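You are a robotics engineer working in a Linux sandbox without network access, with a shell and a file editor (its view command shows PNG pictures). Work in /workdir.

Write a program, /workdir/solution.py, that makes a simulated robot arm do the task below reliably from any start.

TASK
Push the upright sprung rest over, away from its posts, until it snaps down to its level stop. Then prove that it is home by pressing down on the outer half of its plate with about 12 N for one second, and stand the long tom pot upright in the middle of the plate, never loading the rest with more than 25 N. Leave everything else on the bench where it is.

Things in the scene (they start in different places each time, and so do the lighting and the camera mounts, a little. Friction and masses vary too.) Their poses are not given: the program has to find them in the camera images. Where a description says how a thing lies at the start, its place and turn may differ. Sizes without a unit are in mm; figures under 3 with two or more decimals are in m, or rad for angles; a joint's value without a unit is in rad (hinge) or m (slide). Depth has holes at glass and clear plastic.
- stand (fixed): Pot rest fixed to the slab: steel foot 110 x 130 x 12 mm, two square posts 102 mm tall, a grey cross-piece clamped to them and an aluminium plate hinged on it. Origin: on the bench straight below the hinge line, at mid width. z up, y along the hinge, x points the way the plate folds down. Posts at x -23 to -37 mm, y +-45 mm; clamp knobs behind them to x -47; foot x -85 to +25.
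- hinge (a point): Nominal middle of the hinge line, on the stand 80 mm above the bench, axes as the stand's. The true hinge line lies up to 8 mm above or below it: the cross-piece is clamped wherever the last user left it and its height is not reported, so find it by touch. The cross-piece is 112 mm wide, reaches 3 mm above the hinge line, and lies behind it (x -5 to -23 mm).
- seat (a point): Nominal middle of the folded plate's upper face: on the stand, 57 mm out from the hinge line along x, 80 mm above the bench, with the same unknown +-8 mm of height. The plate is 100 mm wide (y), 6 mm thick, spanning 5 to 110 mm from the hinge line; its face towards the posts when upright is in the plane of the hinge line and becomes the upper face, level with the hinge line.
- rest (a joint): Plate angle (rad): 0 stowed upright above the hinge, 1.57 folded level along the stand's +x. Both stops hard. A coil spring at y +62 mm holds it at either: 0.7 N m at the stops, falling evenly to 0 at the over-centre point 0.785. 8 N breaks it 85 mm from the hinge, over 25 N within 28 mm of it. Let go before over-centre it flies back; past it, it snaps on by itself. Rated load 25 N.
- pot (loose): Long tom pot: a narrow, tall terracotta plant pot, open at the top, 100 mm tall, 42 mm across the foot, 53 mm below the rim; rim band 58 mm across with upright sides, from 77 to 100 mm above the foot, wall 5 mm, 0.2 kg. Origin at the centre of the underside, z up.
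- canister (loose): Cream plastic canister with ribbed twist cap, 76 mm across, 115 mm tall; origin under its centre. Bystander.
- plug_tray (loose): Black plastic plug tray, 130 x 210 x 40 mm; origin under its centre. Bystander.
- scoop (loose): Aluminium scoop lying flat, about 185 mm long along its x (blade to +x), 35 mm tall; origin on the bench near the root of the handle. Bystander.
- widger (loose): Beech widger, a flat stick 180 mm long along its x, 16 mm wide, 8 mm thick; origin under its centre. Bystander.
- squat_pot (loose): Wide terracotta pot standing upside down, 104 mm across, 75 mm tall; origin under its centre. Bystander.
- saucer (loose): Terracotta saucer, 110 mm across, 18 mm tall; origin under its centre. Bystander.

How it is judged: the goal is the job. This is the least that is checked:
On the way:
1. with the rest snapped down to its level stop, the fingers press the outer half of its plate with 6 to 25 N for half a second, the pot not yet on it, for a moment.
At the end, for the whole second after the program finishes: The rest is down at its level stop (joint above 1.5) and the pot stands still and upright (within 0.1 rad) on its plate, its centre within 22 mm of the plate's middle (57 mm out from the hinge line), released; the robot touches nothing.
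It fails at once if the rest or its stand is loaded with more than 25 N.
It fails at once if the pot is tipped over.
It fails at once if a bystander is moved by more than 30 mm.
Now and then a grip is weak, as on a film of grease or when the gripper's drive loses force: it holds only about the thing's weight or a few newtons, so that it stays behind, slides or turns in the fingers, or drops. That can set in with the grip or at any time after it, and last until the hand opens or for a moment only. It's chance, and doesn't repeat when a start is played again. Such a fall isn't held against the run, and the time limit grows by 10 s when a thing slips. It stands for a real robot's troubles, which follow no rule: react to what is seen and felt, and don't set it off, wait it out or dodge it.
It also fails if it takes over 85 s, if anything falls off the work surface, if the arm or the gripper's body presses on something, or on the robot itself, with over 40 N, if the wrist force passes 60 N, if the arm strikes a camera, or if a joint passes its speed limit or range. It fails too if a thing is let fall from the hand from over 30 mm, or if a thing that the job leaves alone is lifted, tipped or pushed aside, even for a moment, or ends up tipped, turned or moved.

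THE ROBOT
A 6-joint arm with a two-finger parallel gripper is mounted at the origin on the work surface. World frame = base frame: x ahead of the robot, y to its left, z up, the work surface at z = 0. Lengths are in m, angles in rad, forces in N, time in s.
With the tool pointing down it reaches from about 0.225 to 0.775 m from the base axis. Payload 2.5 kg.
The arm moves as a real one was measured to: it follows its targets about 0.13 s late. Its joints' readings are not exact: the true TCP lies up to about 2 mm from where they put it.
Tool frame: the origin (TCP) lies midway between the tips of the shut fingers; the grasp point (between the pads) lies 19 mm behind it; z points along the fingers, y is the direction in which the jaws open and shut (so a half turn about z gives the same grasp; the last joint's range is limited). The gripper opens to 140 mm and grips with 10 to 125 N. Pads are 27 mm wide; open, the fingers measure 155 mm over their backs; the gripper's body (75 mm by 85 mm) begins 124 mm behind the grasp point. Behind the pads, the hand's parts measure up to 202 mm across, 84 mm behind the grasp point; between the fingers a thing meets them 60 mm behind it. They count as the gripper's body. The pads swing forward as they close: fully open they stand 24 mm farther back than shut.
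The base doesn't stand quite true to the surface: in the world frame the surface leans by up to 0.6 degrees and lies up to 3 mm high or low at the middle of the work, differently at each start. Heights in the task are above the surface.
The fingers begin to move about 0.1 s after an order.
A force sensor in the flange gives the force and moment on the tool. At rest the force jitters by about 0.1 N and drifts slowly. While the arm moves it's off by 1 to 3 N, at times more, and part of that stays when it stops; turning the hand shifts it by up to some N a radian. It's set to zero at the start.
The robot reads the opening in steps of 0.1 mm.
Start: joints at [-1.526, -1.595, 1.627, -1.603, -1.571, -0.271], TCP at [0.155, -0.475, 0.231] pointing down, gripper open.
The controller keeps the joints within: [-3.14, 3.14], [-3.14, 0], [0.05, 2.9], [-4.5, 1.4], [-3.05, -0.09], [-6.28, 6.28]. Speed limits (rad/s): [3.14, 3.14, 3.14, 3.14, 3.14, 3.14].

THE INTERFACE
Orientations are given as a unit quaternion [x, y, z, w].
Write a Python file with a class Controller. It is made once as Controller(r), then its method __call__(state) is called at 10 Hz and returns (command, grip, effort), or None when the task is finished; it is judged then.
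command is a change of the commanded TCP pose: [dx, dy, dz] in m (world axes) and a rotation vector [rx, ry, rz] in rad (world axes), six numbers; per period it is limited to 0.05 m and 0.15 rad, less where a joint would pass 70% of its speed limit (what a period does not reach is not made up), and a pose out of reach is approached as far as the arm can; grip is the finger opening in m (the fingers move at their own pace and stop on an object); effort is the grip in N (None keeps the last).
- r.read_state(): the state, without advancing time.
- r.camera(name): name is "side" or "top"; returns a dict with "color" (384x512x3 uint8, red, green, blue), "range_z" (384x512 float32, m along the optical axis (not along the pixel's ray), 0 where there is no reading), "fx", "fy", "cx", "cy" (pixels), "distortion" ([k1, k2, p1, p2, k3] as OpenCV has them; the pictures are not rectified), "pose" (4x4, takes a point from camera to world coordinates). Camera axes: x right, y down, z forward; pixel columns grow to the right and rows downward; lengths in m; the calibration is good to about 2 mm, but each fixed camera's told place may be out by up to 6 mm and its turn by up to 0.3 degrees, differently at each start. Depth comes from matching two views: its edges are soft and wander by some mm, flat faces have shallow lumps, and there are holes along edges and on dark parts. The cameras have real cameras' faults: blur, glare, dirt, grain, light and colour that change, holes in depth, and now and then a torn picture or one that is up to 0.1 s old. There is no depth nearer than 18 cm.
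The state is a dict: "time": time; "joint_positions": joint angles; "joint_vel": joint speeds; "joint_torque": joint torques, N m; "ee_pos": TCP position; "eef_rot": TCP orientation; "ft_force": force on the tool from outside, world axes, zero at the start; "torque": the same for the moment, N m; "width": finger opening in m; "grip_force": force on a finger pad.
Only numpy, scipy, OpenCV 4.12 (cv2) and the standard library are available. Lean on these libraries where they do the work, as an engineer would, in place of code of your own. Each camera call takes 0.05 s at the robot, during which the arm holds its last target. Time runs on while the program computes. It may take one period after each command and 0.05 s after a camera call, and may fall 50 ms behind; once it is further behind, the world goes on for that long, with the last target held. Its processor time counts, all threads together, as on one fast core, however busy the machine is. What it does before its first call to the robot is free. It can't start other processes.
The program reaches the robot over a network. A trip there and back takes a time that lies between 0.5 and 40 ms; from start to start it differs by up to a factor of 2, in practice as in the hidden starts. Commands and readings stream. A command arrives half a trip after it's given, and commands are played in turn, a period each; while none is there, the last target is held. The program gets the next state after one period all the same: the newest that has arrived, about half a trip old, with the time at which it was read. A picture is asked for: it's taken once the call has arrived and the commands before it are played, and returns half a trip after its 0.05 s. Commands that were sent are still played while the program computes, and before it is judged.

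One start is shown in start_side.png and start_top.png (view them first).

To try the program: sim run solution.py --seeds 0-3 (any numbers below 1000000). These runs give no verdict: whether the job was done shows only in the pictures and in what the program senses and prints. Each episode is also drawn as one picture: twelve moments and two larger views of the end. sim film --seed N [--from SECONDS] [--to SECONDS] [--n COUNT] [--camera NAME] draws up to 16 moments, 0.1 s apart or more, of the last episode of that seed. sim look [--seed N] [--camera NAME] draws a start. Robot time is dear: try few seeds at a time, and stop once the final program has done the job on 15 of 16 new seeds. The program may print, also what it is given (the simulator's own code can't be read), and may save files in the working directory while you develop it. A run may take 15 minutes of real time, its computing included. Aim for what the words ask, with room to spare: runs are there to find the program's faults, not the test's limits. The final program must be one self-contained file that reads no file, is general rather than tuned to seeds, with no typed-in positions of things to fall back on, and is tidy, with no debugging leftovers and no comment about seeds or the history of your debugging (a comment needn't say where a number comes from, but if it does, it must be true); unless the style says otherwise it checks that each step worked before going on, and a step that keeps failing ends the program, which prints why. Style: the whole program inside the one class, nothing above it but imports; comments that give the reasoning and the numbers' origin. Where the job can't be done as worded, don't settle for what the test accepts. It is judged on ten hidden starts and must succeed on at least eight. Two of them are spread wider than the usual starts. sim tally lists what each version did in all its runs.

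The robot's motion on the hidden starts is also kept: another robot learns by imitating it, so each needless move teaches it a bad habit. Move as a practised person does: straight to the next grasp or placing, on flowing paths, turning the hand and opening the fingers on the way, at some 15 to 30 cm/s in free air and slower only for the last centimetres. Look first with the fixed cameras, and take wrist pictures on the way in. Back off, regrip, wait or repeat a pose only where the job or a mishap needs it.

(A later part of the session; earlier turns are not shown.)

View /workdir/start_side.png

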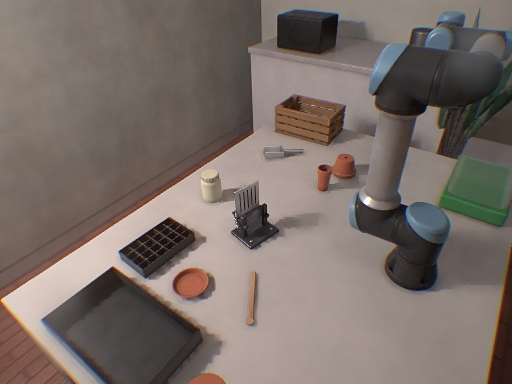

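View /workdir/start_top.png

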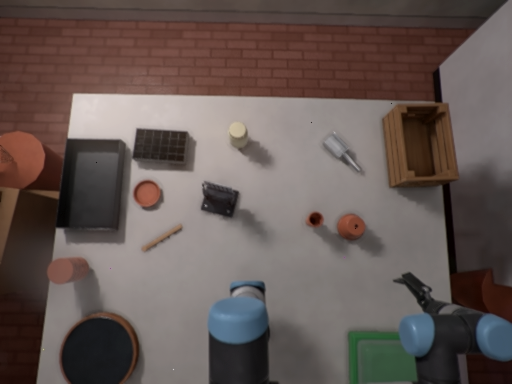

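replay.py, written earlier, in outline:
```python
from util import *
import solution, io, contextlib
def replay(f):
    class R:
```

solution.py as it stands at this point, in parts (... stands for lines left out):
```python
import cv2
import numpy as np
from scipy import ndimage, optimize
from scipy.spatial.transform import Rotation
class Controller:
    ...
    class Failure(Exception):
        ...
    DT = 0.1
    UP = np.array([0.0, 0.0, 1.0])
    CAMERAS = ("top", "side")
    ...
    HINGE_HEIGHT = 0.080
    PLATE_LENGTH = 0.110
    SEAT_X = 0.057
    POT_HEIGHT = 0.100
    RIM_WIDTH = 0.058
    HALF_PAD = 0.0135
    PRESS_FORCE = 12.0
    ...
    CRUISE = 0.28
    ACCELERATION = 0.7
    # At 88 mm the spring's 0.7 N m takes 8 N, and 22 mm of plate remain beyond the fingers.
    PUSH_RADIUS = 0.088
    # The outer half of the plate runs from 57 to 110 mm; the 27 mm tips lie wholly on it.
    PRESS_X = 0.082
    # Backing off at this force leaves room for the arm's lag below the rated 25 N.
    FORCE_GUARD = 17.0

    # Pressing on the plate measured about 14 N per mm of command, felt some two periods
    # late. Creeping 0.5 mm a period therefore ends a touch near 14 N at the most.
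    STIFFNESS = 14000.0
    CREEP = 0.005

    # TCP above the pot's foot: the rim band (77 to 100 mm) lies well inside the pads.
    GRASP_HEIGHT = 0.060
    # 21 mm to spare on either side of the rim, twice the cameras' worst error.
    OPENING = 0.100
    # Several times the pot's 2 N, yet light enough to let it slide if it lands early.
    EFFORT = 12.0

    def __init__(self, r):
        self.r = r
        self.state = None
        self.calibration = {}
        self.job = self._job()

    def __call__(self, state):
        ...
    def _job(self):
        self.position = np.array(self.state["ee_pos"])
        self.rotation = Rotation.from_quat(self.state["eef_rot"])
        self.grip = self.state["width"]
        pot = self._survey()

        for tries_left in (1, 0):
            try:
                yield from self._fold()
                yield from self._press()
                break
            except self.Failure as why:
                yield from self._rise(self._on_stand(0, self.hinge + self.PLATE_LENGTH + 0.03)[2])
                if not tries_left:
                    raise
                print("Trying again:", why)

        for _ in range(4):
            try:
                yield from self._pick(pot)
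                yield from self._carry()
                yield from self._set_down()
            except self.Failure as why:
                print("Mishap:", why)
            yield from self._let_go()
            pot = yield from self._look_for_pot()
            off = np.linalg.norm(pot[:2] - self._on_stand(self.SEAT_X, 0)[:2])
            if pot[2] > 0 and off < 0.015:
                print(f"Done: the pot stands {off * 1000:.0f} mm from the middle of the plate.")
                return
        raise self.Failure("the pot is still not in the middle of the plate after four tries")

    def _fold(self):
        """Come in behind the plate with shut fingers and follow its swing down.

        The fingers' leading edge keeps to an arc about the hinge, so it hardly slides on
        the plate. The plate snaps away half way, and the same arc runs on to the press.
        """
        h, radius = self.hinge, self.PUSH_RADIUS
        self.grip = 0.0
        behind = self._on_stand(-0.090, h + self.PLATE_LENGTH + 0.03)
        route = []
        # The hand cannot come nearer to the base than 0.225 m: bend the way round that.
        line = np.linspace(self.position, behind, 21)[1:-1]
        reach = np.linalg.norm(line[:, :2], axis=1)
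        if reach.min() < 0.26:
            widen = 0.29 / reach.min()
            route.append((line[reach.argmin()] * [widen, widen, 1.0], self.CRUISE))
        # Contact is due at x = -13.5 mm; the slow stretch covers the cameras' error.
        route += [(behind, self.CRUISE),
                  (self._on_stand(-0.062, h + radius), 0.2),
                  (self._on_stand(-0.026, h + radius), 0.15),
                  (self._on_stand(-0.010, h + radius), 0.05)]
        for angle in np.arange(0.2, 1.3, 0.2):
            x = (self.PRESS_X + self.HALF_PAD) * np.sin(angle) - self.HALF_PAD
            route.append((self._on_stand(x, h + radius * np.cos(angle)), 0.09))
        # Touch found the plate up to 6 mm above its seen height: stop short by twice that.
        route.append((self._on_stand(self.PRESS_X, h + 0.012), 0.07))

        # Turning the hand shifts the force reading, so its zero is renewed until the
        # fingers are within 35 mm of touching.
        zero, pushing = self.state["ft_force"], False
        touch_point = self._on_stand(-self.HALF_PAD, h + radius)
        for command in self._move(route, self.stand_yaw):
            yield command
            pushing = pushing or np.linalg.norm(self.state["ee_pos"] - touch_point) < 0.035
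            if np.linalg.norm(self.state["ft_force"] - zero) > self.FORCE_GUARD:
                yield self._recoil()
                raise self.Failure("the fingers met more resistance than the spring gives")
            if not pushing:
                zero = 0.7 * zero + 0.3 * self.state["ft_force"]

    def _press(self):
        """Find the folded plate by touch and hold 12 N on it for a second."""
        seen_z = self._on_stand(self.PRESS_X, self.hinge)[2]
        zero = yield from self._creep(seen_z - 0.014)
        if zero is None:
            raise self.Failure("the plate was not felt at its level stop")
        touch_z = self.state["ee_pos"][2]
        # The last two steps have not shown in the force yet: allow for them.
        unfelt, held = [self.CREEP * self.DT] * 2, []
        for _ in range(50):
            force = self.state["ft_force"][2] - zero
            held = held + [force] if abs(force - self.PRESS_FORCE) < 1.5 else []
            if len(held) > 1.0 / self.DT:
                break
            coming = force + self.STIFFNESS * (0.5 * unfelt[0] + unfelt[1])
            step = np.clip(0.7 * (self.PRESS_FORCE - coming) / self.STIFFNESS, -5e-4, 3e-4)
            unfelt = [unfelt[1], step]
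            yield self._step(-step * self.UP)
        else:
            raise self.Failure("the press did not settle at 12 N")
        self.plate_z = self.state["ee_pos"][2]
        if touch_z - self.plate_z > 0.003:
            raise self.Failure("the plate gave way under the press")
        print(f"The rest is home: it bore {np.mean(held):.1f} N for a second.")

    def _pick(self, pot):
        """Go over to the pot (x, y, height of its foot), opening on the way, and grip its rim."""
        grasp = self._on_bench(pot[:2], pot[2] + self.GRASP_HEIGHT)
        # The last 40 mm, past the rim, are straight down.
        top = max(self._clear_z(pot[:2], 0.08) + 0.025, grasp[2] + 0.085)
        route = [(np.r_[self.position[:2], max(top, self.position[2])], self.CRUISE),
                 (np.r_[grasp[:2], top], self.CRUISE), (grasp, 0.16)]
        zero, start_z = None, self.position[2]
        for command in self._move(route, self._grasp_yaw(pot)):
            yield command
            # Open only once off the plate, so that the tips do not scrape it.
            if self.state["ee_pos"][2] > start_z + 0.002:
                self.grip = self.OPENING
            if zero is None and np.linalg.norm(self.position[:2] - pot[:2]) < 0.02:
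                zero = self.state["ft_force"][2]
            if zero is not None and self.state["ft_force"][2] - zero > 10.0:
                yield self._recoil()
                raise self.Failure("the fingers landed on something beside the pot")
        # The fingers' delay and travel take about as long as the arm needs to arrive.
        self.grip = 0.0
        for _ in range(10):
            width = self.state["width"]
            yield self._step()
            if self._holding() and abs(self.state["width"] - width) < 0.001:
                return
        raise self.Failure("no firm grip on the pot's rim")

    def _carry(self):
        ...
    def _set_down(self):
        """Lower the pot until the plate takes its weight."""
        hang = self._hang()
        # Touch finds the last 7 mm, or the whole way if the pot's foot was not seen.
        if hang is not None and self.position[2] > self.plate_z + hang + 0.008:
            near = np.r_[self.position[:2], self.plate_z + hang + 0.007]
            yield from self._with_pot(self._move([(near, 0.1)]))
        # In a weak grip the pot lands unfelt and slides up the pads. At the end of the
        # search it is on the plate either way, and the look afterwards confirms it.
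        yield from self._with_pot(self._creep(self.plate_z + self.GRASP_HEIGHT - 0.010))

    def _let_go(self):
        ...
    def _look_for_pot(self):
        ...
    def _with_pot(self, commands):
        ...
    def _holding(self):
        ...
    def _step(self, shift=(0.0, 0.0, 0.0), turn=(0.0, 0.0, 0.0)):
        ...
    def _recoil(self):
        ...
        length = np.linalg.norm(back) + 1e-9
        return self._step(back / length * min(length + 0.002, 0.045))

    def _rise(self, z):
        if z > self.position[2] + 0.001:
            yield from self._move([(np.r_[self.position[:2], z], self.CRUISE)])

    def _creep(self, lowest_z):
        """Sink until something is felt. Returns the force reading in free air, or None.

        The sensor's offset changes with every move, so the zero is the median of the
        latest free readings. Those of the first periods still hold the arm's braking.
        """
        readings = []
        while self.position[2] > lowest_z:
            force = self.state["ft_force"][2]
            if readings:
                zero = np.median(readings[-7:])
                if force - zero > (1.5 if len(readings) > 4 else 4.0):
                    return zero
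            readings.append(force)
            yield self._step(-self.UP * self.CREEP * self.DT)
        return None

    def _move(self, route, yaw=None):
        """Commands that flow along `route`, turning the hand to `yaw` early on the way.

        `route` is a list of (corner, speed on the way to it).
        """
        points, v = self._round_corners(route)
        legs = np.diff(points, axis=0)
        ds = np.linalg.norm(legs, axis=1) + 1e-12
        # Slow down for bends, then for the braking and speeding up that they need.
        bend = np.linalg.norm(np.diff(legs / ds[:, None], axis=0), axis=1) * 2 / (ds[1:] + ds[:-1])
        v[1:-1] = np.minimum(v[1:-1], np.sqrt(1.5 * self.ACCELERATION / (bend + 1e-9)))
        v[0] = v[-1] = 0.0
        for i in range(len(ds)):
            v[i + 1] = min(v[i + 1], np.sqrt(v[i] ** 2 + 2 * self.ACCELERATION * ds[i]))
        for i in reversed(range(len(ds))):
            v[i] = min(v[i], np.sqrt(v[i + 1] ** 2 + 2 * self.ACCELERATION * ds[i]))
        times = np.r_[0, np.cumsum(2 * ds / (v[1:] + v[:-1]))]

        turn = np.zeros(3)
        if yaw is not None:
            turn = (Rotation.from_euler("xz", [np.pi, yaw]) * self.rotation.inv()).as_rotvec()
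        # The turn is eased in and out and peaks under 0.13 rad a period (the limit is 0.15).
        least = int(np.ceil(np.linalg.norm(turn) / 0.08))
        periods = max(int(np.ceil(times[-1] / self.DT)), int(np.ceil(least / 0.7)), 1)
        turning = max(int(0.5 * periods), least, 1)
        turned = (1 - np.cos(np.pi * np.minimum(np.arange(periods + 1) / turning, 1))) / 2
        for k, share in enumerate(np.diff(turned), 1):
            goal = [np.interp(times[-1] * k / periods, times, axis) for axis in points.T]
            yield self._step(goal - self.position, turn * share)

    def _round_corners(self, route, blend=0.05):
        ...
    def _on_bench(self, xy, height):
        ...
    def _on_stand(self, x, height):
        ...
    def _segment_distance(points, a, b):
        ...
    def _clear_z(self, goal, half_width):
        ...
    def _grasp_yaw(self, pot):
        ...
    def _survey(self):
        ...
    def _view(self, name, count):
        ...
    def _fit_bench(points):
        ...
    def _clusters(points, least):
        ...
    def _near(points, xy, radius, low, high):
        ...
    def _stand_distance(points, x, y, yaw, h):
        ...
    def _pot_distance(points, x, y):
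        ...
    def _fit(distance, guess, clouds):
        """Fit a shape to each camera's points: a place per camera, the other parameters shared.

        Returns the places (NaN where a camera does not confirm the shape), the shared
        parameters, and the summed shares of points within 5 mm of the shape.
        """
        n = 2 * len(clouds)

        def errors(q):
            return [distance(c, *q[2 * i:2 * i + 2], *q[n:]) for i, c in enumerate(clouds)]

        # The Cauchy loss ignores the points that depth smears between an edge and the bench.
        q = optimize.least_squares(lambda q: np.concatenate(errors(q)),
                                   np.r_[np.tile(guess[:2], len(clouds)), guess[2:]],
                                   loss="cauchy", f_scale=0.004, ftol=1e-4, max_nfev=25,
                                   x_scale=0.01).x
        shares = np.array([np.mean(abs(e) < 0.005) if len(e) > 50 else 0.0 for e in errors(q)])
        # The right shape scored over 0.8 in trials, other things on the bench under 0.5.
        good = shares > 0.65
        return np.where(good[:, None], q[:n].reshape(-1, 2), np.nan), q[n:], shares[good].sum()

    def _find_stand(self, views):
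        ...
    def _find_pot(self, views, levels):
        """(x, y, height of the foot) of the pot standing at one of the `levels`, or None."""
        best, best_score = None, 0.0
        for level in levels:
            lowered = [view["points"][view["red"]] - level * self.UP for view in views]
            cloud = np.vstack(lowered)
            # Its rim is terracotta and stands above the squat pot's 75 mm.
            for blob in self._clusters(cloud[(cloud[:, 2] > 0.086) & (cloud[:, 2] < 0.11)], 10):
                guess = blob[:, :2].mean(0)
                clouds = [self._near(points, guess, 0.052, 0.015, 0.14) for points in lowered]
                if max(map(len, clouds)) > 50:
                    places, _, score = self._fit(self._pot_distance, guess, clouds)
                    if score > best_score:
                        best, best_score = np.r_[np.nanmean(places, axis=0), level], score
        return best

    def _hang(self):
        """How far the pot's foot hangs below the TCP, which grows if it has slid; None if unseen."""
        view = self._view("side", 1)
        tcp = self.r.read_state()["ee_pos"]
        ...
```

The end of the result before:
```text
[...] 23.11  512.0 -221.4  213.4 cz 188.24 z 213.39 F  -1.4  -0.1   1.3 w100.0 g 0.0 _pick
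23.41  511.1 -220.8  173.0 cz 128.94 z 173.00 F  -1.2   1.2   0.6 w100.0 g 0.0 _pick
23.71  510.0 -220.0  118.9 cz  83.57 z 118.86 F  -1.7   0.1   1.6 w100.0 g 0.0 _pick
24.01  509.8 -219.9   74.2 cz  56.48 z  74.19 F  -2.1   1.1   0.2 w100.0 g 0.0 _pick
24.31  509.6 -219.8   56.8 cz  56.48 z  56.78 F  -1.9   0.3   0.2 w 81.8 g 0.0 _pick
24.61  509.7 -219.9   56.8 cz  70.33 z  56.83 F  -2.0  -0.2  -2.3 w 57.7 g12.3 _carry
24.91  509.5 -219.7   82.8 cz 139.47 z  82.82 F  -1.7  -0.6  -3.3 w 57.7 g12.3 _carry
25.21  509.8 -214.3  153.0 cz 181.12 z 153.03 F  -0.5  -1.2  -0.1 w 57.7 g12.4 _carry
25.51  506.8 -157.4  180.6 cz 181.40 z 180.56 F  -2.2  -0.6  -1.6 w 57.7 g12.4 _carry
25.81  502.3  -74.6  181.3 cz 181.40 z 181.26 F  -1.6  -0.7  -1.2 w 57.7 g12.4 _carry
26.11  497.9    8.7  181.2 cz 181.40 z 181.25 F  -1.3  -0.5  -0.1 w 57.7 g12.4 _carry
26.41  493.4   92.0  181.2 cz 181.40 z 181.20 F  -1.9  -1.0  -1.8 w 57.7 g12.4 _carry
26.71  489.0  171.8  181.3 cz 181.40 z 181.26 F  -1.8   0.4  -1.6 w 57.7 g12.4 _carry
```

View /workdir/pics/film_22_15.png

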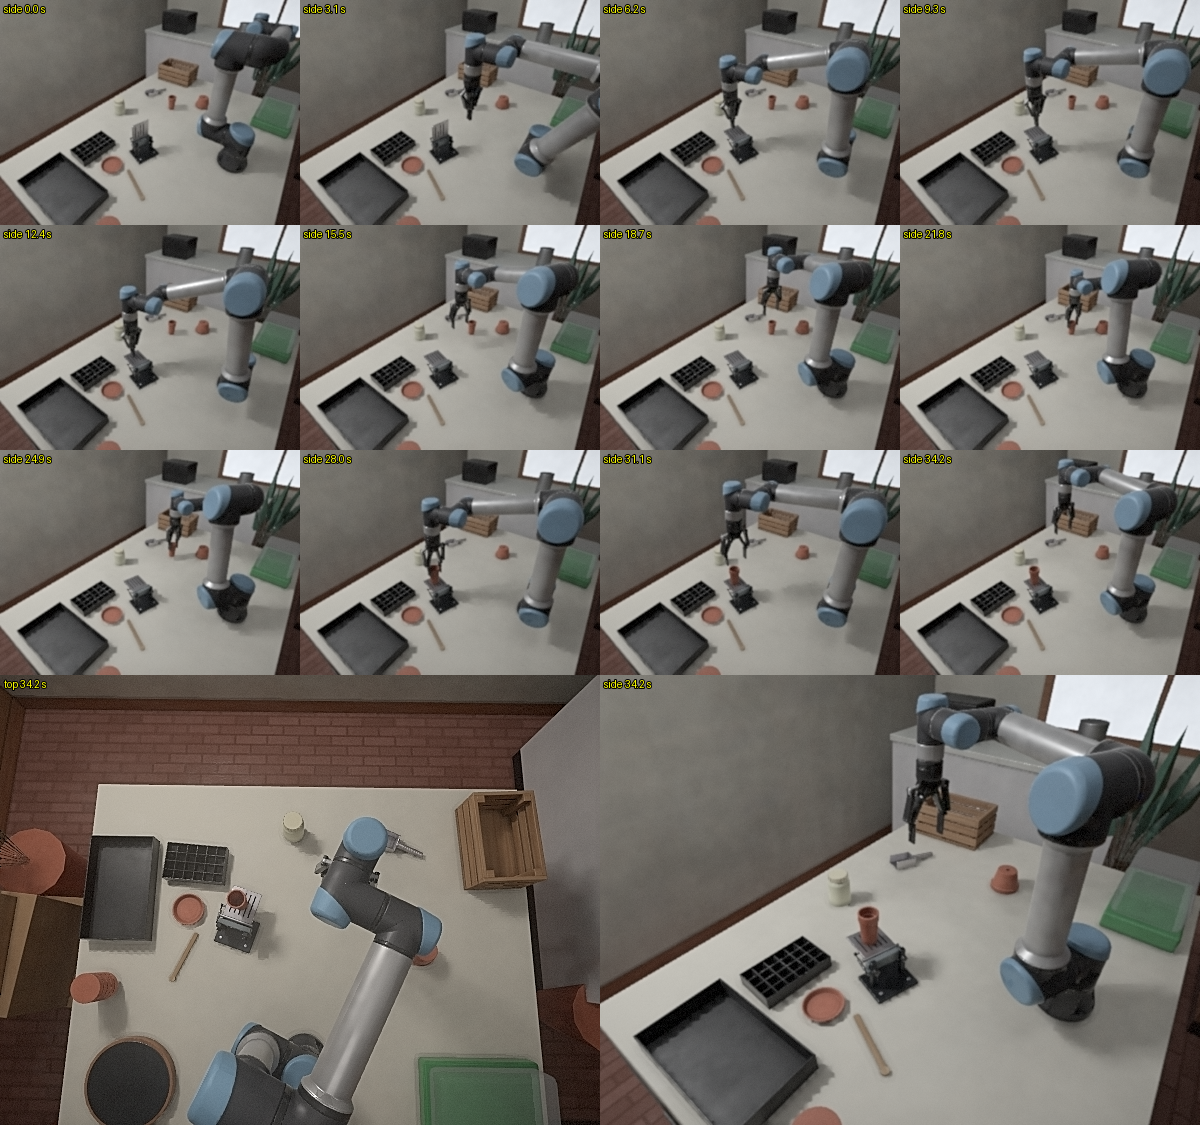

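```bash
cd /workdir; python3 - <<'E'
s=open('solution.py').read()
def rep(a,b):
    global s
    assert s.count(a)==1,a
    s=s.replace(a,b)
def between(a,b,new):
    global s
    i=s.index(a); j=s.index(b,i) if b else len(s); s=s[:i]+new+s[j:]
between("    # Several times the pot's 2 N","    def __init__",'''    # The gripper's least: the pads' friction (about 0.9) then holds some 18 N, ample for the
    # pot's 2 N, and a pot that lands early slides before the rest is overloaded.
    EFFORT = 10.0

''')
between("    # Pressing on the plate measured","    # TCP above",'''    # Pressing on the plate measured 13 to 17 N per mm of command, felt about two periods
    # late. Creeping 0.5 mm a period therefore ends a touch at some 17 N at the most.
    STIFFNESS = 14000.0
    CREEP = 0.005
    # Twice the 3 N that the sensor is off by while the arm moves: surely a contact.
    BUMP = 6.0

''')
rep('''                yield from self._fold()
                yield from self._press()
''','''                free = yield from self._fold()
                yield from self._press(free)
''')
rep('''the same arc runs on to the press.
''','''the same arc runs on to the press.
        Returns the vertical force reading in free air.
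''')
rep('''                zero = 0.7 * zero + 0.3 * self.state["ft_force"]
''','''                zero = 0.7 * zero + 0.3 * self.state["ft_force"]
        return zero[2]
''')
rep("def _press(self):","def _press(self, free):")
rep("self._creep(seen_z - 0.014)","self._creep(seen_z - 0.014, free)")
rep('''        hang = self._hang()
''','''        free, hang = self.state["ft_force"][2], self._hang()
''')
rep('''            yield from self._with_pot(self._move([(near, 0.1)]))
''','''            for command in self._with_pot(self._move([(near, 0.1)])):
                yield command
                if self.state["ft_force"][2] - free > self.BUMP:
                    return
''')
rep("self.GRASP_HEIGHT - 0.010))","self.GRASP_HEIGHT - 0.010, free))")
between("    def _creep(","    def _move(",'''    def _creep(self, lowest_z, free):
        """Sink until something is felt. Returns the force reading in free air, or None.

        The sensor's offset changes with every move, so a light touch is told from the
        median of the latest readings, once the arm's braking is out of them. Until then
        the earlier reading `free` catches a firm one.
        """
        readings = []
        while self.position[2] > lowest_z:
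            force = self.state["ft_force"][2]
            if len(readings) > 4 and force - np.median(readings[-7:]) > 1.5:
                return np.median(readings[-7:])
            if force - free > self.BUMP:
                return free
            readings.append(force)
            yield self._step(-self.UP * self.CREEP * self.DT)
        return None

''')
rep('''        zero, start_z = None''','''        zero, start_z = None''')
open('solution.py','w').write(s)
E
cat > reg.py <<'E'
from replay import *
import copy
from scipy.spatial.transform import Rotation as Ro
np.set_printoptions(precision=1,suppress=True,linewidth=200)
def run(S):
    class R:
        i=0
        def camera(s,n): s.i+=1; return S[(s.i-1)%6]
    c=solution.Controller(R())
    try: p=c._survey()
    except c.Failure as e: return None
    return np.r_[c.stand*1e3,np.degrees(c.stand_yaw),c.hinge*1e3,p[:2]*1e3]
for f in sorted(glob.glob('shots/*')):
    S=[x[2] for x in pickle.load(open(f,'rb'))[:6]]; b=run(S); out=[]
    # blank each camera around the work; darken / warm the light
    for k in (0,3):
        T=copy.deepcopy(S)
        for c in T[k:k+3]: P=cloud(c); c['range_z'][P[...,2]>.03]=0
        try: o=run(T)
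        except Exception as e: o=None; print(repr(e))
        out.append(None if o is None else o-b)
    T=copy.deepcopy(S)
    for c in T: c['color']=(c['color']*[.45,.35,.28]).astype(np.uint8)
    o=run(T); print(b,out,None if o is None else abs(o-b).max().round(1))
E
OMP_NUM_THREADS=1 python3 reg.py
cat solution.py wrap.txt fB.txt > devB.py; sim run devB.py --seeds 14
```

```text
[552.9  86.4 -19.5  84.4 512.2 -84. ] [array([-2.6, -1.3,  0.6,  0.8, -4.5,  1.1]), None] 0.0
[500.3 180.4 -15.   80.1 625.8 -93.9] [array([ 0.1,  3. , -0.2, -0.7,  0.2,  4.3]), None] 0.0
[ 554.9 -181.9    4.3   72.2  556.1  156.8] [array([-2.2,  1.4,  0.3,  1.3, -1.2,  1.4]), None] 0.0
[ 578.2 -157.6   16.4   72.   598.9  241.5] [array([ 2. , -3.3,  2.5,  0. , -0. , -4.2]), array([-0.5,  5.4, -0.2,  0. , -0. ,  4.2])] 0.1
[ 545.7  123.9  -16.1   78.3  569.  -105.6] [array([1.3, 0.4, 0.9, 1.1, 4.8, 0.4]), None] 0.3
[ 412.1 -213.1   -8.5   88.   589.4  183.1] [array([ 1.7, -1.3,  0.2,  0. ,  1.9,  1. ]), None] 0.0
[582.6 -74.3 -11.2  77.3 470.3 297.8] [array([ 3.4, -1.4,  0.4,  2.3,  2.6,  1.9]), None] 0.0
[470.6 216.7  12.3  76.8 598.7 -57.8] [array([-0.2, -4.9,  0.2,  0.9,  0.5, -1.8]), None] 0.2
[606.  215.7  -4.6  72.  508.6 -43. ] [array([0.1, 3.5, 0.5, 0. , 0.6, 2.6]), None] 0.0
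[439.5   9.9  11.6  76.7 521.8 161.5] [array([-3. ,  2. ,  1.2,  1.5, -3. ,  2. ]), None] 0.2
[ 546.8  107.3  -13.8   85.4  581.8 -235.1] [array([-1.3,  4.3, -0.1,  0.8, -0.9,  5.6]), None] 0.3
[600.9 146.9 -18.   78.6 476.7  -3.5] [array([ 4.9, -1. , -0.5, -0.8,  5.4, -0.6]), None] 0.1
[ 601.6 -128.8  -13.6   83.4  452.1  140.4] [array([1.2, 2.1, 0.4, 0.2, 0.7, 1.3]), None] 0.0
[ 474.3 -182.9   -8.3   85.9  587.   192.3] [array([-3.7, -2. ,  0.3,  0.9, -3.7, -2.1]), None] 0.2
[448.1 -67.9  15.9  78.1 601.3  66.7] [array([ 1.7,  0.2,  0.3, -0.2,  1.7, -0.9]), None] 0.0
[ 432.3  229.2  -17.6   85.2  512.  -219.6] [array([-0.9, -1.4, -0.1,  0.5, -2. , -0.3]), None] 1.0
seed 14: ran (14.0 s)
  peaks (forces smoothed over 0.04 s; joint_speed as a share of its limit): {'wrist_N': 18.51, 'joint_speed': 0.25}
  printed:
    logs/1799214406716680987.pkl
    The rest is home: it bore 11.7 N for a second.
    Done: the pot stands 4 mm from the middle of the plate.
    plate err 0.0036 setdown [np.float64(0.0744)] [ 0.4481 -0.0679] 0.28
seed 14 drawn, picture: /workdir/pics/film_23_14.png
1 run
```

```bash
cd /workdir; cat > d.py <<'E'
from replay import *
np.set_printoptions(precision=3,suppress=True,linewidth=200)
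for f in sorted(glob.glob('shots/*'))[:8]:
    c,r,S,L=replay(f); r.i=0; c.calibration={}; v=c._view('top',3); cloud_=v['points']
    print('truth',c.stand,c.stand_yaw,c.hinge)
    for b in c._clusters(cloud_[(cloud_[:,2]>.135)&(cloud_[:,2]<.205)],10):
        if np.linalg.norm(np.median(b[:,:2],0)-c.stand)<.07: print('  ',len(b),np.median(b,0),np.sqrt(np.linalg.eigvalsh(np.cov(b[:,:2].T))),np.percentile(b[:,2],97))
    print(c._find_stand([v]),c._find_pot([v],(0.,)))
    e=dict(v,points=v['points'][:0],red=v['red'][:0]); print(c._find_stand([v,e]),c._find_pot([v,e],(0.,)))
E
python3 d.py
```

```text
truth [0.553 0.086] -0.340027369922285 0.08439878561792093
   116 [0.557 0.084 0.167] [0.003 0.029] 0.18077679502103516
(array([[0.556, 0.087]]), np.float64(-0.36992810725304887), np.float64(0.08339431828393495)) None
(array([[0.556, 0.087],
       [  nan,   nan]]), np.float64(-0.36992810721259867), np.float64(0.08339431828258954)) None
truth [0.5  0.18] -0.2620098112752052 0.08014451615752594
   75 [0.502 0.177 0.164] [0.003 0.026] 0.17235732227673609
(array([[0.5  , 0.177]]), np.float64(-0.25107993050978067), np.float64(0.08092951956870603)) None
(array([[0.5  , 0.177],
       [  nan,   nan]]), np.float64(-0.25107993048862215), np.float64(0.08092951956842868)) None
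truth [ 0.555 -0.182] 0.07518648519372774 0.07219514595011974
   88 [ 0.557 -0.183  0.157] [0.003 0.027] 0.17105802647101412
(array([[ 0.557, -0.183]]), np.float64(0.0692395062007915), np.float64(0.07200000000000001)) None
(array([[ 0.557, -0.183],
       [   nan,    nan]]), np.float64(0.06923950622685787), np.float64(0.07200000000000001)) None
truth [ 0.578 -0.158] 0.28692480939745163 0.07200000000000001
   98 [ 0.581 -0.155  0.159] [0.003 0.028] 0.1715866452960195
(array([[ 0.578, -0.152]]), np.float64(0.2839364480365773), np.float64(0.07200000000000001)) [0.595 0.247 0.   ]
(array([[ 0.578, -0.152],
       [   nan,    nan]]), np.float64(0.2839364480687252), np.float64(0.07200000000000001)) [0.595 0.247 0.   ]
truth [0.546 0.124] -0.28014896296965264 0.07826888539006005
   94 [0.549 0.123 0.161] [0.004 0.029] 0.17506004435643036
(array([[0.545, 0.124]]), np.float64(-0.2958060287709102), np.float64(0.07629550758100821)) None
(array([[0.545, 0.124],
       [  nan,   nan]]), np.float64(-0.2958060286747763), np.float64(0.07629550758170554)) None
truth [ 0.412 -0.213] -0.1489435662646795 0.088
   80 [ 0.413 -0.213  0.169] [0.002 0.025] 0.1823020694459817
(array([[ 0.411, -0.212]]), np.float64(-0.15334635763380106), np.float64(0.08559063571038297)) None
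(array([[ 0.411, -0.212],
       [   nan,    nan]]), np.float64(-0.1533463575836032), np.float64(0.08559063571034035)) None
truth [ 0.583 -0.074] -0.1946496313767755 0.0772521461295936
   126 [ 0.581 -0.068  0.162] [0.004 0.028] 0.1774034821993533
(array([[ 0.58 , -0.073]]), np.float64(-0.19798876565024323), np.float64(0.07522692176763686)) None
(array([[ 0.58 , -0.073],
       [   nan,    nan]]), np.float64(-0.1979887657128487), np.float64(0.07522692176753189)) None
truth [0.471 0.217] 0.2140559438620327 0.07682499277700633
   100 [0.473 0.217 0.166] [0.003 0.028] 0.1761760433939126
(array([[0.471, 0.222]]), np.float64(0.2020598214108177), np.float64(0.07551613397030506)) None
(array([[0.471, 0.222],
       [  nan,   nan]]), np.float64(0.20205982126895067), np.float64(0.07551613396947818)) None
```

```bash
cd /workdir; python3 - <<'E'
s=open('solution.py').read()
i=s.index("        best, best_score = None, 0.0"); j=s.index("    def _hang")
s=s[:i]+'''        best, best_score = None, 0.0
        for level in levels:
            lowered = [view["points"] - level * self.UP for view in views]
            cloud, red = np.vstack(lowered), np.concatenate([view["red"] for view in views])
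            # Its rim stands above the squat pot's 75 mm. Blur greys the thin wall, so colour
            # only picks the places to try and the shape decides.
            rims = cloud[red & (cloud[:, 2] > 0.082) & (cloud[:, 2] < 0.11)]
            for blob in self._clusters(rims, 4):
                around = self._near(cloud, blob[:, :2].mean(0), 0.05, 0.08, 0.11)
                guess = around[:, :2].mean(0) if len(around) else blob[0, :2]
                clouds = [self._near(points, guess, 0.046, 0.02, 0.12) for points in lowered]
                if max(map(len, clouds)) > 50:
                    places, _, score = self._fit(self._pot_distance, guess, clouds)
                    if score > best_score:
                        best, best_score = np.r_[np.nanmean(places, axis=0), level], score
        return best

'''+s[j:]
open('solution.py','w').write(s)
E
OMP_NUM_THREADS=1 python3 reg.py
cat > d.py <<'E'
from replay import *
import time
np.set_printoptions(precision=3,suppress=True,linewidth=200)
for f in sorted(glob.glob('shots/*'))[1:]:
    t=time.process_time(); c,r,S,L=replay(f); t=time.process_time()-t
    sc=[]; F=c._fit
    def fit(d,g,cl):
        o=F(d,g,cl); q=[]
        for k in cl:
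            if len(k)>50:
                x=optimize.least_squares(lambda q:d(k,*q),g,loss='cauchy',f_scale=.004); q.append(round(float(np.mean(abs(x.fun)<.005)),2))
        sc.append(q); return o
    from scipy import optimize
    c._fit=fit; r.i=0; c._find_pot([c._view('top',3),c._view('side',3)],(0.,)); a=sorted(sc,reverse=True)[:4]; sc=[]
    r.i=len(S)-1
    if S[-1][1]=='side':
        p=c._find_pot([c._view('side',1)],(c.hinge,0.)); print(round(t,2),a,sc,None if p is None else (p[:2]-c._on_stand(.057,0)[:2],p[2]))
E
OMP_NUM_THREADS=1 python3 d.py
```

```text
[552.9  86.4 -19.5  84.4 512.4 -83.8] [array([-2.6, -1.3,  0.6,  0.8, -4.6,  0.9]), array([ 2.8,  0.5, -1.7, -1. ,  3. ,  1.8])] 0.0
[500.3 180.4 -15.   80.1 625.5 -94. ] [array([ 0.1,  3. , -0.2, -0.7,  0.4,  4.3]), array([-0.3, -3. ,  0.6,  0.8, -0.3, -4.2])] 0.0
[ 554.9 -181.9    4.3   72.2  556.4  156.7] [array([-2.2,  1.4,  0.3,  1.3, -1.4,  1.6]), array([ 2.3, -0.8, -0.3, -0.2,  1.4, -1.6])] 0.0
[ 578.2 -157.6   16.4   72.   598.8  239.7] [array([ 2. , -3.3,  2.5,  0. , -0.2, -6. ]), array([-0.5,  5.4, -0.2,  0. ,  0.2,  6.1])] 0.0
[ 545.7  123.9  -16.1   78.3  571.3 -106.4] [array([1.3, 0.4, 0.9, 1.1, 2.7, 0.1]), array([-1.2, -0.3, -0.9, -2. , -2.8, -0. ])] 0.0
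[ 412.1 -213.1   -8.5   88.   589.8  182.8] [array([ 1.7, -1.3,  0.2,  0. ,  1.8,  0.3]), array([-1.4,  1.4, -0.3, -2.4, -2.2, -0.4])] 0.0
[582.6 -74.3 -11.2  77.3 470.5 298.1] [array([ 3.4, -1.4,  0.4,  2.3,  2.5,  1.6]), array([-3.1,  1.5, -0.2, -2. , -2.5, -1.6])] 0.0
[470.6 216.7  12.3  76.8 601.6 -58.4] [array([-0.2, -4.9,  0.2,  0.9, -4. , -3.6]), array([ 0. ,  5. , -0.7, -1.3,  0.5,  2.6])] 0.0
[606.  215.7  -4.6  72.  512.3 -44.2] [array([0.1, 3.5, 0.5, 0. , 1.2, 4.8]), array([-0.2, -3.8, -1. ,  1.1, -1.1, -4.2])] 0.0
[439.5   9.9  11.6  76.7 524.  162.3] [array([-3. ,  2. ,  1.2,  1.5, -4.6,  1. ]), array([ 3. , -2.1, -2.1, -1.1,  4.9, -1.2])] 0.0
[ 546.8  107.3  -13.8   85.4  581.6 -235.1] [array([-1.3,  4.3, -0.1,  0.8, -2.2,  5.1]), array([ 1.3, -4.4,  0.2, -1.6,  2.2, -5.1])] 0.0
[600.9 146.9 -18.   78.6 476.6  -3.5] [array([ 4.9, -1. , -0.5, -0.8,  5.4, -0.5]), array([-4.8,  0.9,  0.2,  1.1, -5.3,  0.5])] 0.0
[ 601.6 -128.8  -13.6   83.4  452.3  140. ] [array([1.2, 2.1, 0.4, 0.2, 0.4, 0.5]), array([-1.2, -2.1, -0.4, -0.1, -0.8, -0.4])] 0.0
[ 474.3 -182.9   -8.3   85.9  587.7  192.3] [array([-3.7, -2. ,  0.3,  0.9, -4.3, -2. ]), None] 0.0
[448.1 -67.9  15.9  78.1 601.3  66.6] [array([ 1.7,  0.2,  0.3, -0.2,  1.5, -1. ]), array([-1.6, -0.1, -0.4,  0.1, -1.4,  1.2])] 0.0
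[ 432.3  229.2  -17.6   85.2  510.9 -220.2] [array([-0.9, -1.4, -0.1,  0.5,  1.1, -0.6]), None] 0.0
[448.1 -67.9  15.9  78.1 601.3  66.6] [array([ 1.7,  0.2,  0.3, -0.2,  1.5, -1. ]), array([-1.6, -0.1, -0.4,  0.1, -1.4,  1.2])] 0.0
0.14 [[0.87, 0.89], [0.59], [0.54, 0.57]] [[0.88], [0.38], [0.55]] (array([-0.002,  0.001]), np.float64(0.08014451615752594))
0.13 [[0.83, 0.9], [0.62], [0.52, 0.59]] [[0.85], [0.54], [0.35]] (array([-0.   ,  0.003]), np.float64(0.07219514595011974))
0.16 [[0.88, 0.9], [0.59], [0.54, 0.52]] [[0.83], [0.58], [0.58], [0.3]] (array([-0.002,  0.003]), np.float64(0.07200000000000001))
0.19 [[0.87, 0.85], [0.59], [0.46, 0.49], [0.44, 0.61]] [[0.9], [0.46], [0.6], [0.6], [0.41], [0.6]] (array([ 0.001, -0.002]), np.float64(0.07826888539006005))
0.17 [[0.83, 0.89], [0.57], [0.56, 0.45], [0.53, 0.6]] [[0.85], [0.53], [0.48], [0.43], [0.43], [0.72], [0.63]] (array([0.002, 0.003]), np.float64(0.088))
0.17 [[0.85, 0.91], [0.58], [0.55, 0.68], [0.46, 0.5]] [[0.86], [0.44], [0.59], [0.31]] (array([0.003, 0.003]), np.float64(0.0772521461295936))
0.14 [[0.83, 0.9], [0.58], [0.53, 0.63]] [[0.93], [0.34], [0.57]] (array([-0.   ,  0.004]), np.float64(0.07682499277700633))
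0.18 [[0.86, 0.91], [0.59], [0.53, 0.56], [0.49, 0.5]] [[0.9], [0.59], [0.72], [0.3]] (array([ 0.003, -0.   ]), np.float64(0.07200000000000001))
0.18 [[0.83, 0.91], [0.56], [0.52, 0.56], [0.5, 0.58]] [[0.88], [0.58], [0.38], [0.54]] (array([-0.001,  0.   ]), np.float64(0.07668487692055595))
0.18 [[0.9, 0.85], [0.6], [0.45, 0.55]] [[0.89], [0.53], [0.37]] (array([0.006, 0.   ]), np.float64(0.08543885344008949))
0.22 [[0.86, 0.93], [0.57], [0.56, 0.63], [0.47, 0.48]] [[0.87], [0.55], [0.33]] (array([0.   , 0.006]), np.float64(0.07858293962214473))
0.15 [[0.84, 0.91], [0.58], [0.46, 0.55]] [[0.88], [0.58], [0.36]] (array([0.001, 0.001]), np.float64(0.08343680356957256))
0.15 [[0.83, 0.91], [0.6], [0.47, 0.53]] [[0.85], [0.34], [0.59]] (array([-0.001,  0.007]), np.float64(0.08591296589735545))
0.15 [[0.8, 0.89], [0.6], [0.55, 0.52], [0.53, 0.61]] [[0.85], [0.36], [0.59], [0.53]] (array([0.   , 0.003]), np.float64(0.07808537677625801))
0.16 [[0.84, 0.87], [0.69], [0.64], [0.55, 0.52]] [[0.94], [0.46], [0.35], [0.52]] (array([ 0.   , -0.001]), np.float64(0.08520182224027316))
0.14 [[0.8, 0.89], [0.6], [0.55, 0.52], [0.53, 0.61]] [[0.85], [0.36], [0.6]] (array([-0.002,  0.004]), np.float64(0.07808537677625801))
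```

```bash
cd /workdir; python3 - <<'E'
s=open('solution.py').read()
a='''                clouds = [self._near(points, guess, 0.046, 0.02, 0.12) for points in lowered]
                if max(map(len, clouds)) > 50:
'''
assert a in s
s=s.replace(a,'''                clouds = [self._near(points, guess, 0.046, 0.02, 0.13) for points in lowered]
                if max(map(len, clouds)) <= 50:
                    continue
                # The squat pot ends lower than this one's rim, the crate and canister higher.
                if abs(np.percentile(np.vstack(clouds)[:, 2], 92) - self.POT_HEIGHT + 0.004) < 0.009:
''')
s=s.replace('''        # The right shape scored over 0.8 in trials, other things on the bench under 0.5.
        good = shares > 0.65''','''        # The right shape scored 0.8 to 0.95 in trials, other things mostly under 0.6.
        good = shares > 0.7''')
open('solution.py','w').write(s)
open('soldbg.py','w').write(s.replace("                # The squat pot ends lower","                print(round(np.percentile(np.vstack(clouds)[:, 2], 92)*1e3),end=' ')\n                # The squat pot ends lower"))
E
OMP_NUM_THREADS=1 python3 reg.py | grep -c None;  OMP_NUM_THREADS=1 python3 d.py
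cat > d2.py <<'E'
import sys, soldbg; sys.modules['solution']=soldbg
from replay import *
for f in sorted(glob.glob('shots/*'))[1:]:
    c,r,S,L=replay(f); r.i=0; c.calibration={}; V=[c._view('top',3),c._view('side',3)]
    for v in (V,V[:1],V[1:]): p=c._find_pot(v,(0.,)); print('None' if p is None else 'ok','|',end=' ')
    c,r,S,L=replay(f); r.i=len(S)-1; c._find_pot([c._view('side',1)],(c.hinge,)); print(c._find_stand(V[:1]) is not None)
E
python3 d2.py
```

```text
17
0.14 [[0.87, 0.89]] [[0.88]] (array([-0.002,  0.001]), np.float64(0.08014451615752594))
0.13 [[0.83, 0.9]] [[0.85]] (array([-0.   ,  0.003]), np.float64(0.07219514595011974))
0.15 [[0.88, 0.9]] [[0.82]] (array([-0.002,  0.003]), np.float64(0.07200000000000001))
0.15 [[0.87, 0.85]] [[0.9], [0.6]] (array([ 0.001, -0.002]), np.float64(0.07826888539006005))
0.13 [[0.83, 0.89]] [[0.84], [0.53], [0.48], [0.42], [0.62]] (array([0.002, 0.003]), np.float64(0.088))
0.15 [[0.85, 0.91]] [[0.85]] (array([0.003, 0.003]), np.float64(0.0772521461295936))
0.14 [[0.83, 0.9]] [[0.92]] (array([-0.   ,  0.004]), np.float64(0.07682499277700633))
0.14 [[0.86, 0.91]] [[0.9], [0.72]] (array([ 0.003, -0.   ]), np.float64(0.07200000000000001))
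0.13 [[0.83, 0.91]] [[0.86]] (array([-0.001,  0.   ]), np.float64(0.07668487692055595))
0.14 [[0.9, 0.85]] [[0.88]] (array([0.005, 0.001]), np.float64(0.08543885344008949))
0.19 [[0.86, 0.93]] [[0.87]] (array([0.   , 0.006]), np.float64(0.07858293962214473))
0.14 [[0.84, 0.91]] [[0.88]] (array([0.001, 0.001]), np.float64(0.08343680356957256))
0.14 [[0.83, 0.91]] [[0.84]] (array([-0.001,  0.007]), np.float64(0.08591296589735545))
0.14 [[0.8, 0.89], [0.54, 0.5]] [[0.84]] (array([0.   , 0.003]), np.float64(0.07808537677625801))
0.14 [[0.84, 0.87]] [[0.94], [0.46]] (array([ 0.   , -0.001]), np.float64(0.08520182224027316))
0.13 [[0.8, 0.89], [0.54, 0.5]] [[0.84]] (array([-0.002,  0.004]), np.float64(0.07808537677625801))
125 124 88 ok | 123 122 84 None | 125 90 ok | 93 True
126 91 124 ok | 122 125 81 None | 92 121 ok | 94 True
125 123 90 ok | 122 124 87 87 None | 122 90 ok | 91 True
125 117 117 117 89 124 ok | 124 100 104 124 85 124 None | 120 120 120 90 124 ok | 96 True
126 127 118 117 88 123 ok | 125 126 122 83 None | 119 120 89 122 ok | 96 True
125 93 119 123 ok | 123 85 85 124 None | 94 121 123 ok | 95 True
125 125 124 89 ok | 124 125 124 85 None | 123 90 ok | 97 True
126 88 124 116 117 117 ok | 124 83 124 None | 90 123 118 118 118 ok | 95 True
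125 108 110 90 124 ok | 124 82 125 None | 127 111 116 92 124 ok | 97 True
125 124 88 ok | 122 85 124 85 None | 123 89 ok | 93 True
126 91 118 123 ok | 124 83 124 None | 92 120 122 ok | 95 True
126 90 125 ok | 124 79 126 None | 91 122 ok | 92 True
125 91 124 ok | 123 125 None | 128 93 123 ok | 95 True
124 98 123 90 ok | 123 124 83 None | 102 122 91 ok | 96 True
125 116 88 124 ok | 122 125 83 83 121 None | 119 90 124 ok | 94 False
124 98 123 90 ok | 123 124 83 None | 102 122 91 ok | 97 True
```

```bash
cd /workdir; python3 - <<'E'
s=open('solution.py').read()
s=s.replace("if abs(np.percentile(np.vstack(clouds)[:, 2], 92) - self.POT_HEIGHT + 0.004) < 0.009:","if 0.084 < np.percentile(np.vstack(clouds)[:, 2], 98) < 0.110:")
open('solution.py','w').write(s)
open('soldbg.py','w').write(s.replace("                # The squat pot ends lower","                print(round(np.percentile(np.vstack(clouds)[:, 2], 98)*1e3),end=' ')\n                # The squat pot ends lower"))
E
python3 d2.py; cat > d3.py <<'E'
from replay import *
ims=[]
for f in ('shots/1799214318164739565.pkl','shots/1799214276549595531.pkl'):
    c,r,S,L=replay(f); r.i=0; c.calibration={}; v=c._view('top',3); cl=v['points']
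    for b in c._clusters(cl[(cl[:,2]>.135)&(cl[:,2]<.205)],3):
        if np.linalg.norm(np.median(b[:,:2],0)-c.stand)<.07: print('  ',len(b),np.median(b,0),np.sqrt(np.linalg.eigvalsh(np.cov(b[:,:2].T))),np.percentile(b[:,2],97))
    k=S[0][2];P=cloud(k);h=cv2.applyColorMap(np.clip((P[...,2]+.02)/.22*255,0,255).astype(np.uint8),cv2.COLORMAP_TURBO); h[k['range_z']==0]=0
    ims.append(np.hstack([k['color'][110:260,150:380,::-1],h[110:260,150:380]]))
cv2.imwrite('z.png',cv2.resize(np.vstack(ims),None,fx=3,fy=3,interpolation=cv2.INTER_NEAREST))
E
python3 d3.py
```

View /workdir/z.png

```text
129 129 92 ok | 129 128 88 ok | 129 93 ok | 95 True
129 94 128 ok | 128 128 83 None | 95 128 ok | 101 True
129 128 92 ok | 128 129 90 90 ok | 128 93 ok | 101 True
128 126 127 126 92 128 ok | 128 122 120 128 89 128 ok | 127 127 127 92 129 ok | 98 True
129 130 127 127 91 128 ok | 129 130 127 86 ok | 127 128 91 128 ok | 115 True
129 96 127 128 ok | 129 88 88 128 ok | 96 127 128 ok | 99 True
129 130 129 92 ok | 129 130 129 89 ok | 129 93 ok | 101 True
129 91 129 127 126 127 ok | 129 86 129 ok | 92 129 127 127 127 ok | 96 True
129 124 124 93 129 ok | 129 86 129 ok | 129 125 126 94 129 ok | 113 True
129 128 91 ok | 129 88 127 88 ok | 129 93 ok | 95 True
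129 93 127 128 ok | 127 88 129 ok | 94 128 127 ok | 97 True
129 93 129 ok | 129 84 129 ok | 93 128 ok | 94 True
129 95 129 ok | 127 129 None | 130 96 128 ok | 98 True
129 118 129 93 ok | 128 128 86 ok | 122 129 93 ok | 113 True
129 126 91 128 ok | 128 128 87 87 128 ok | 127 92 129 ok | 97 False
129 118 129 93 ok | 128 128 86 ok | 122 129 93 ok | 112 True
   37 [0.43788783 0.23577983 0.15838452] [0.00201578 0.02347414] 0.1712655558586474
   91 [ 0.47832257 -0.18502914  0.16693901] [0.00237927 0.02787494] 0.1823346333921358
```

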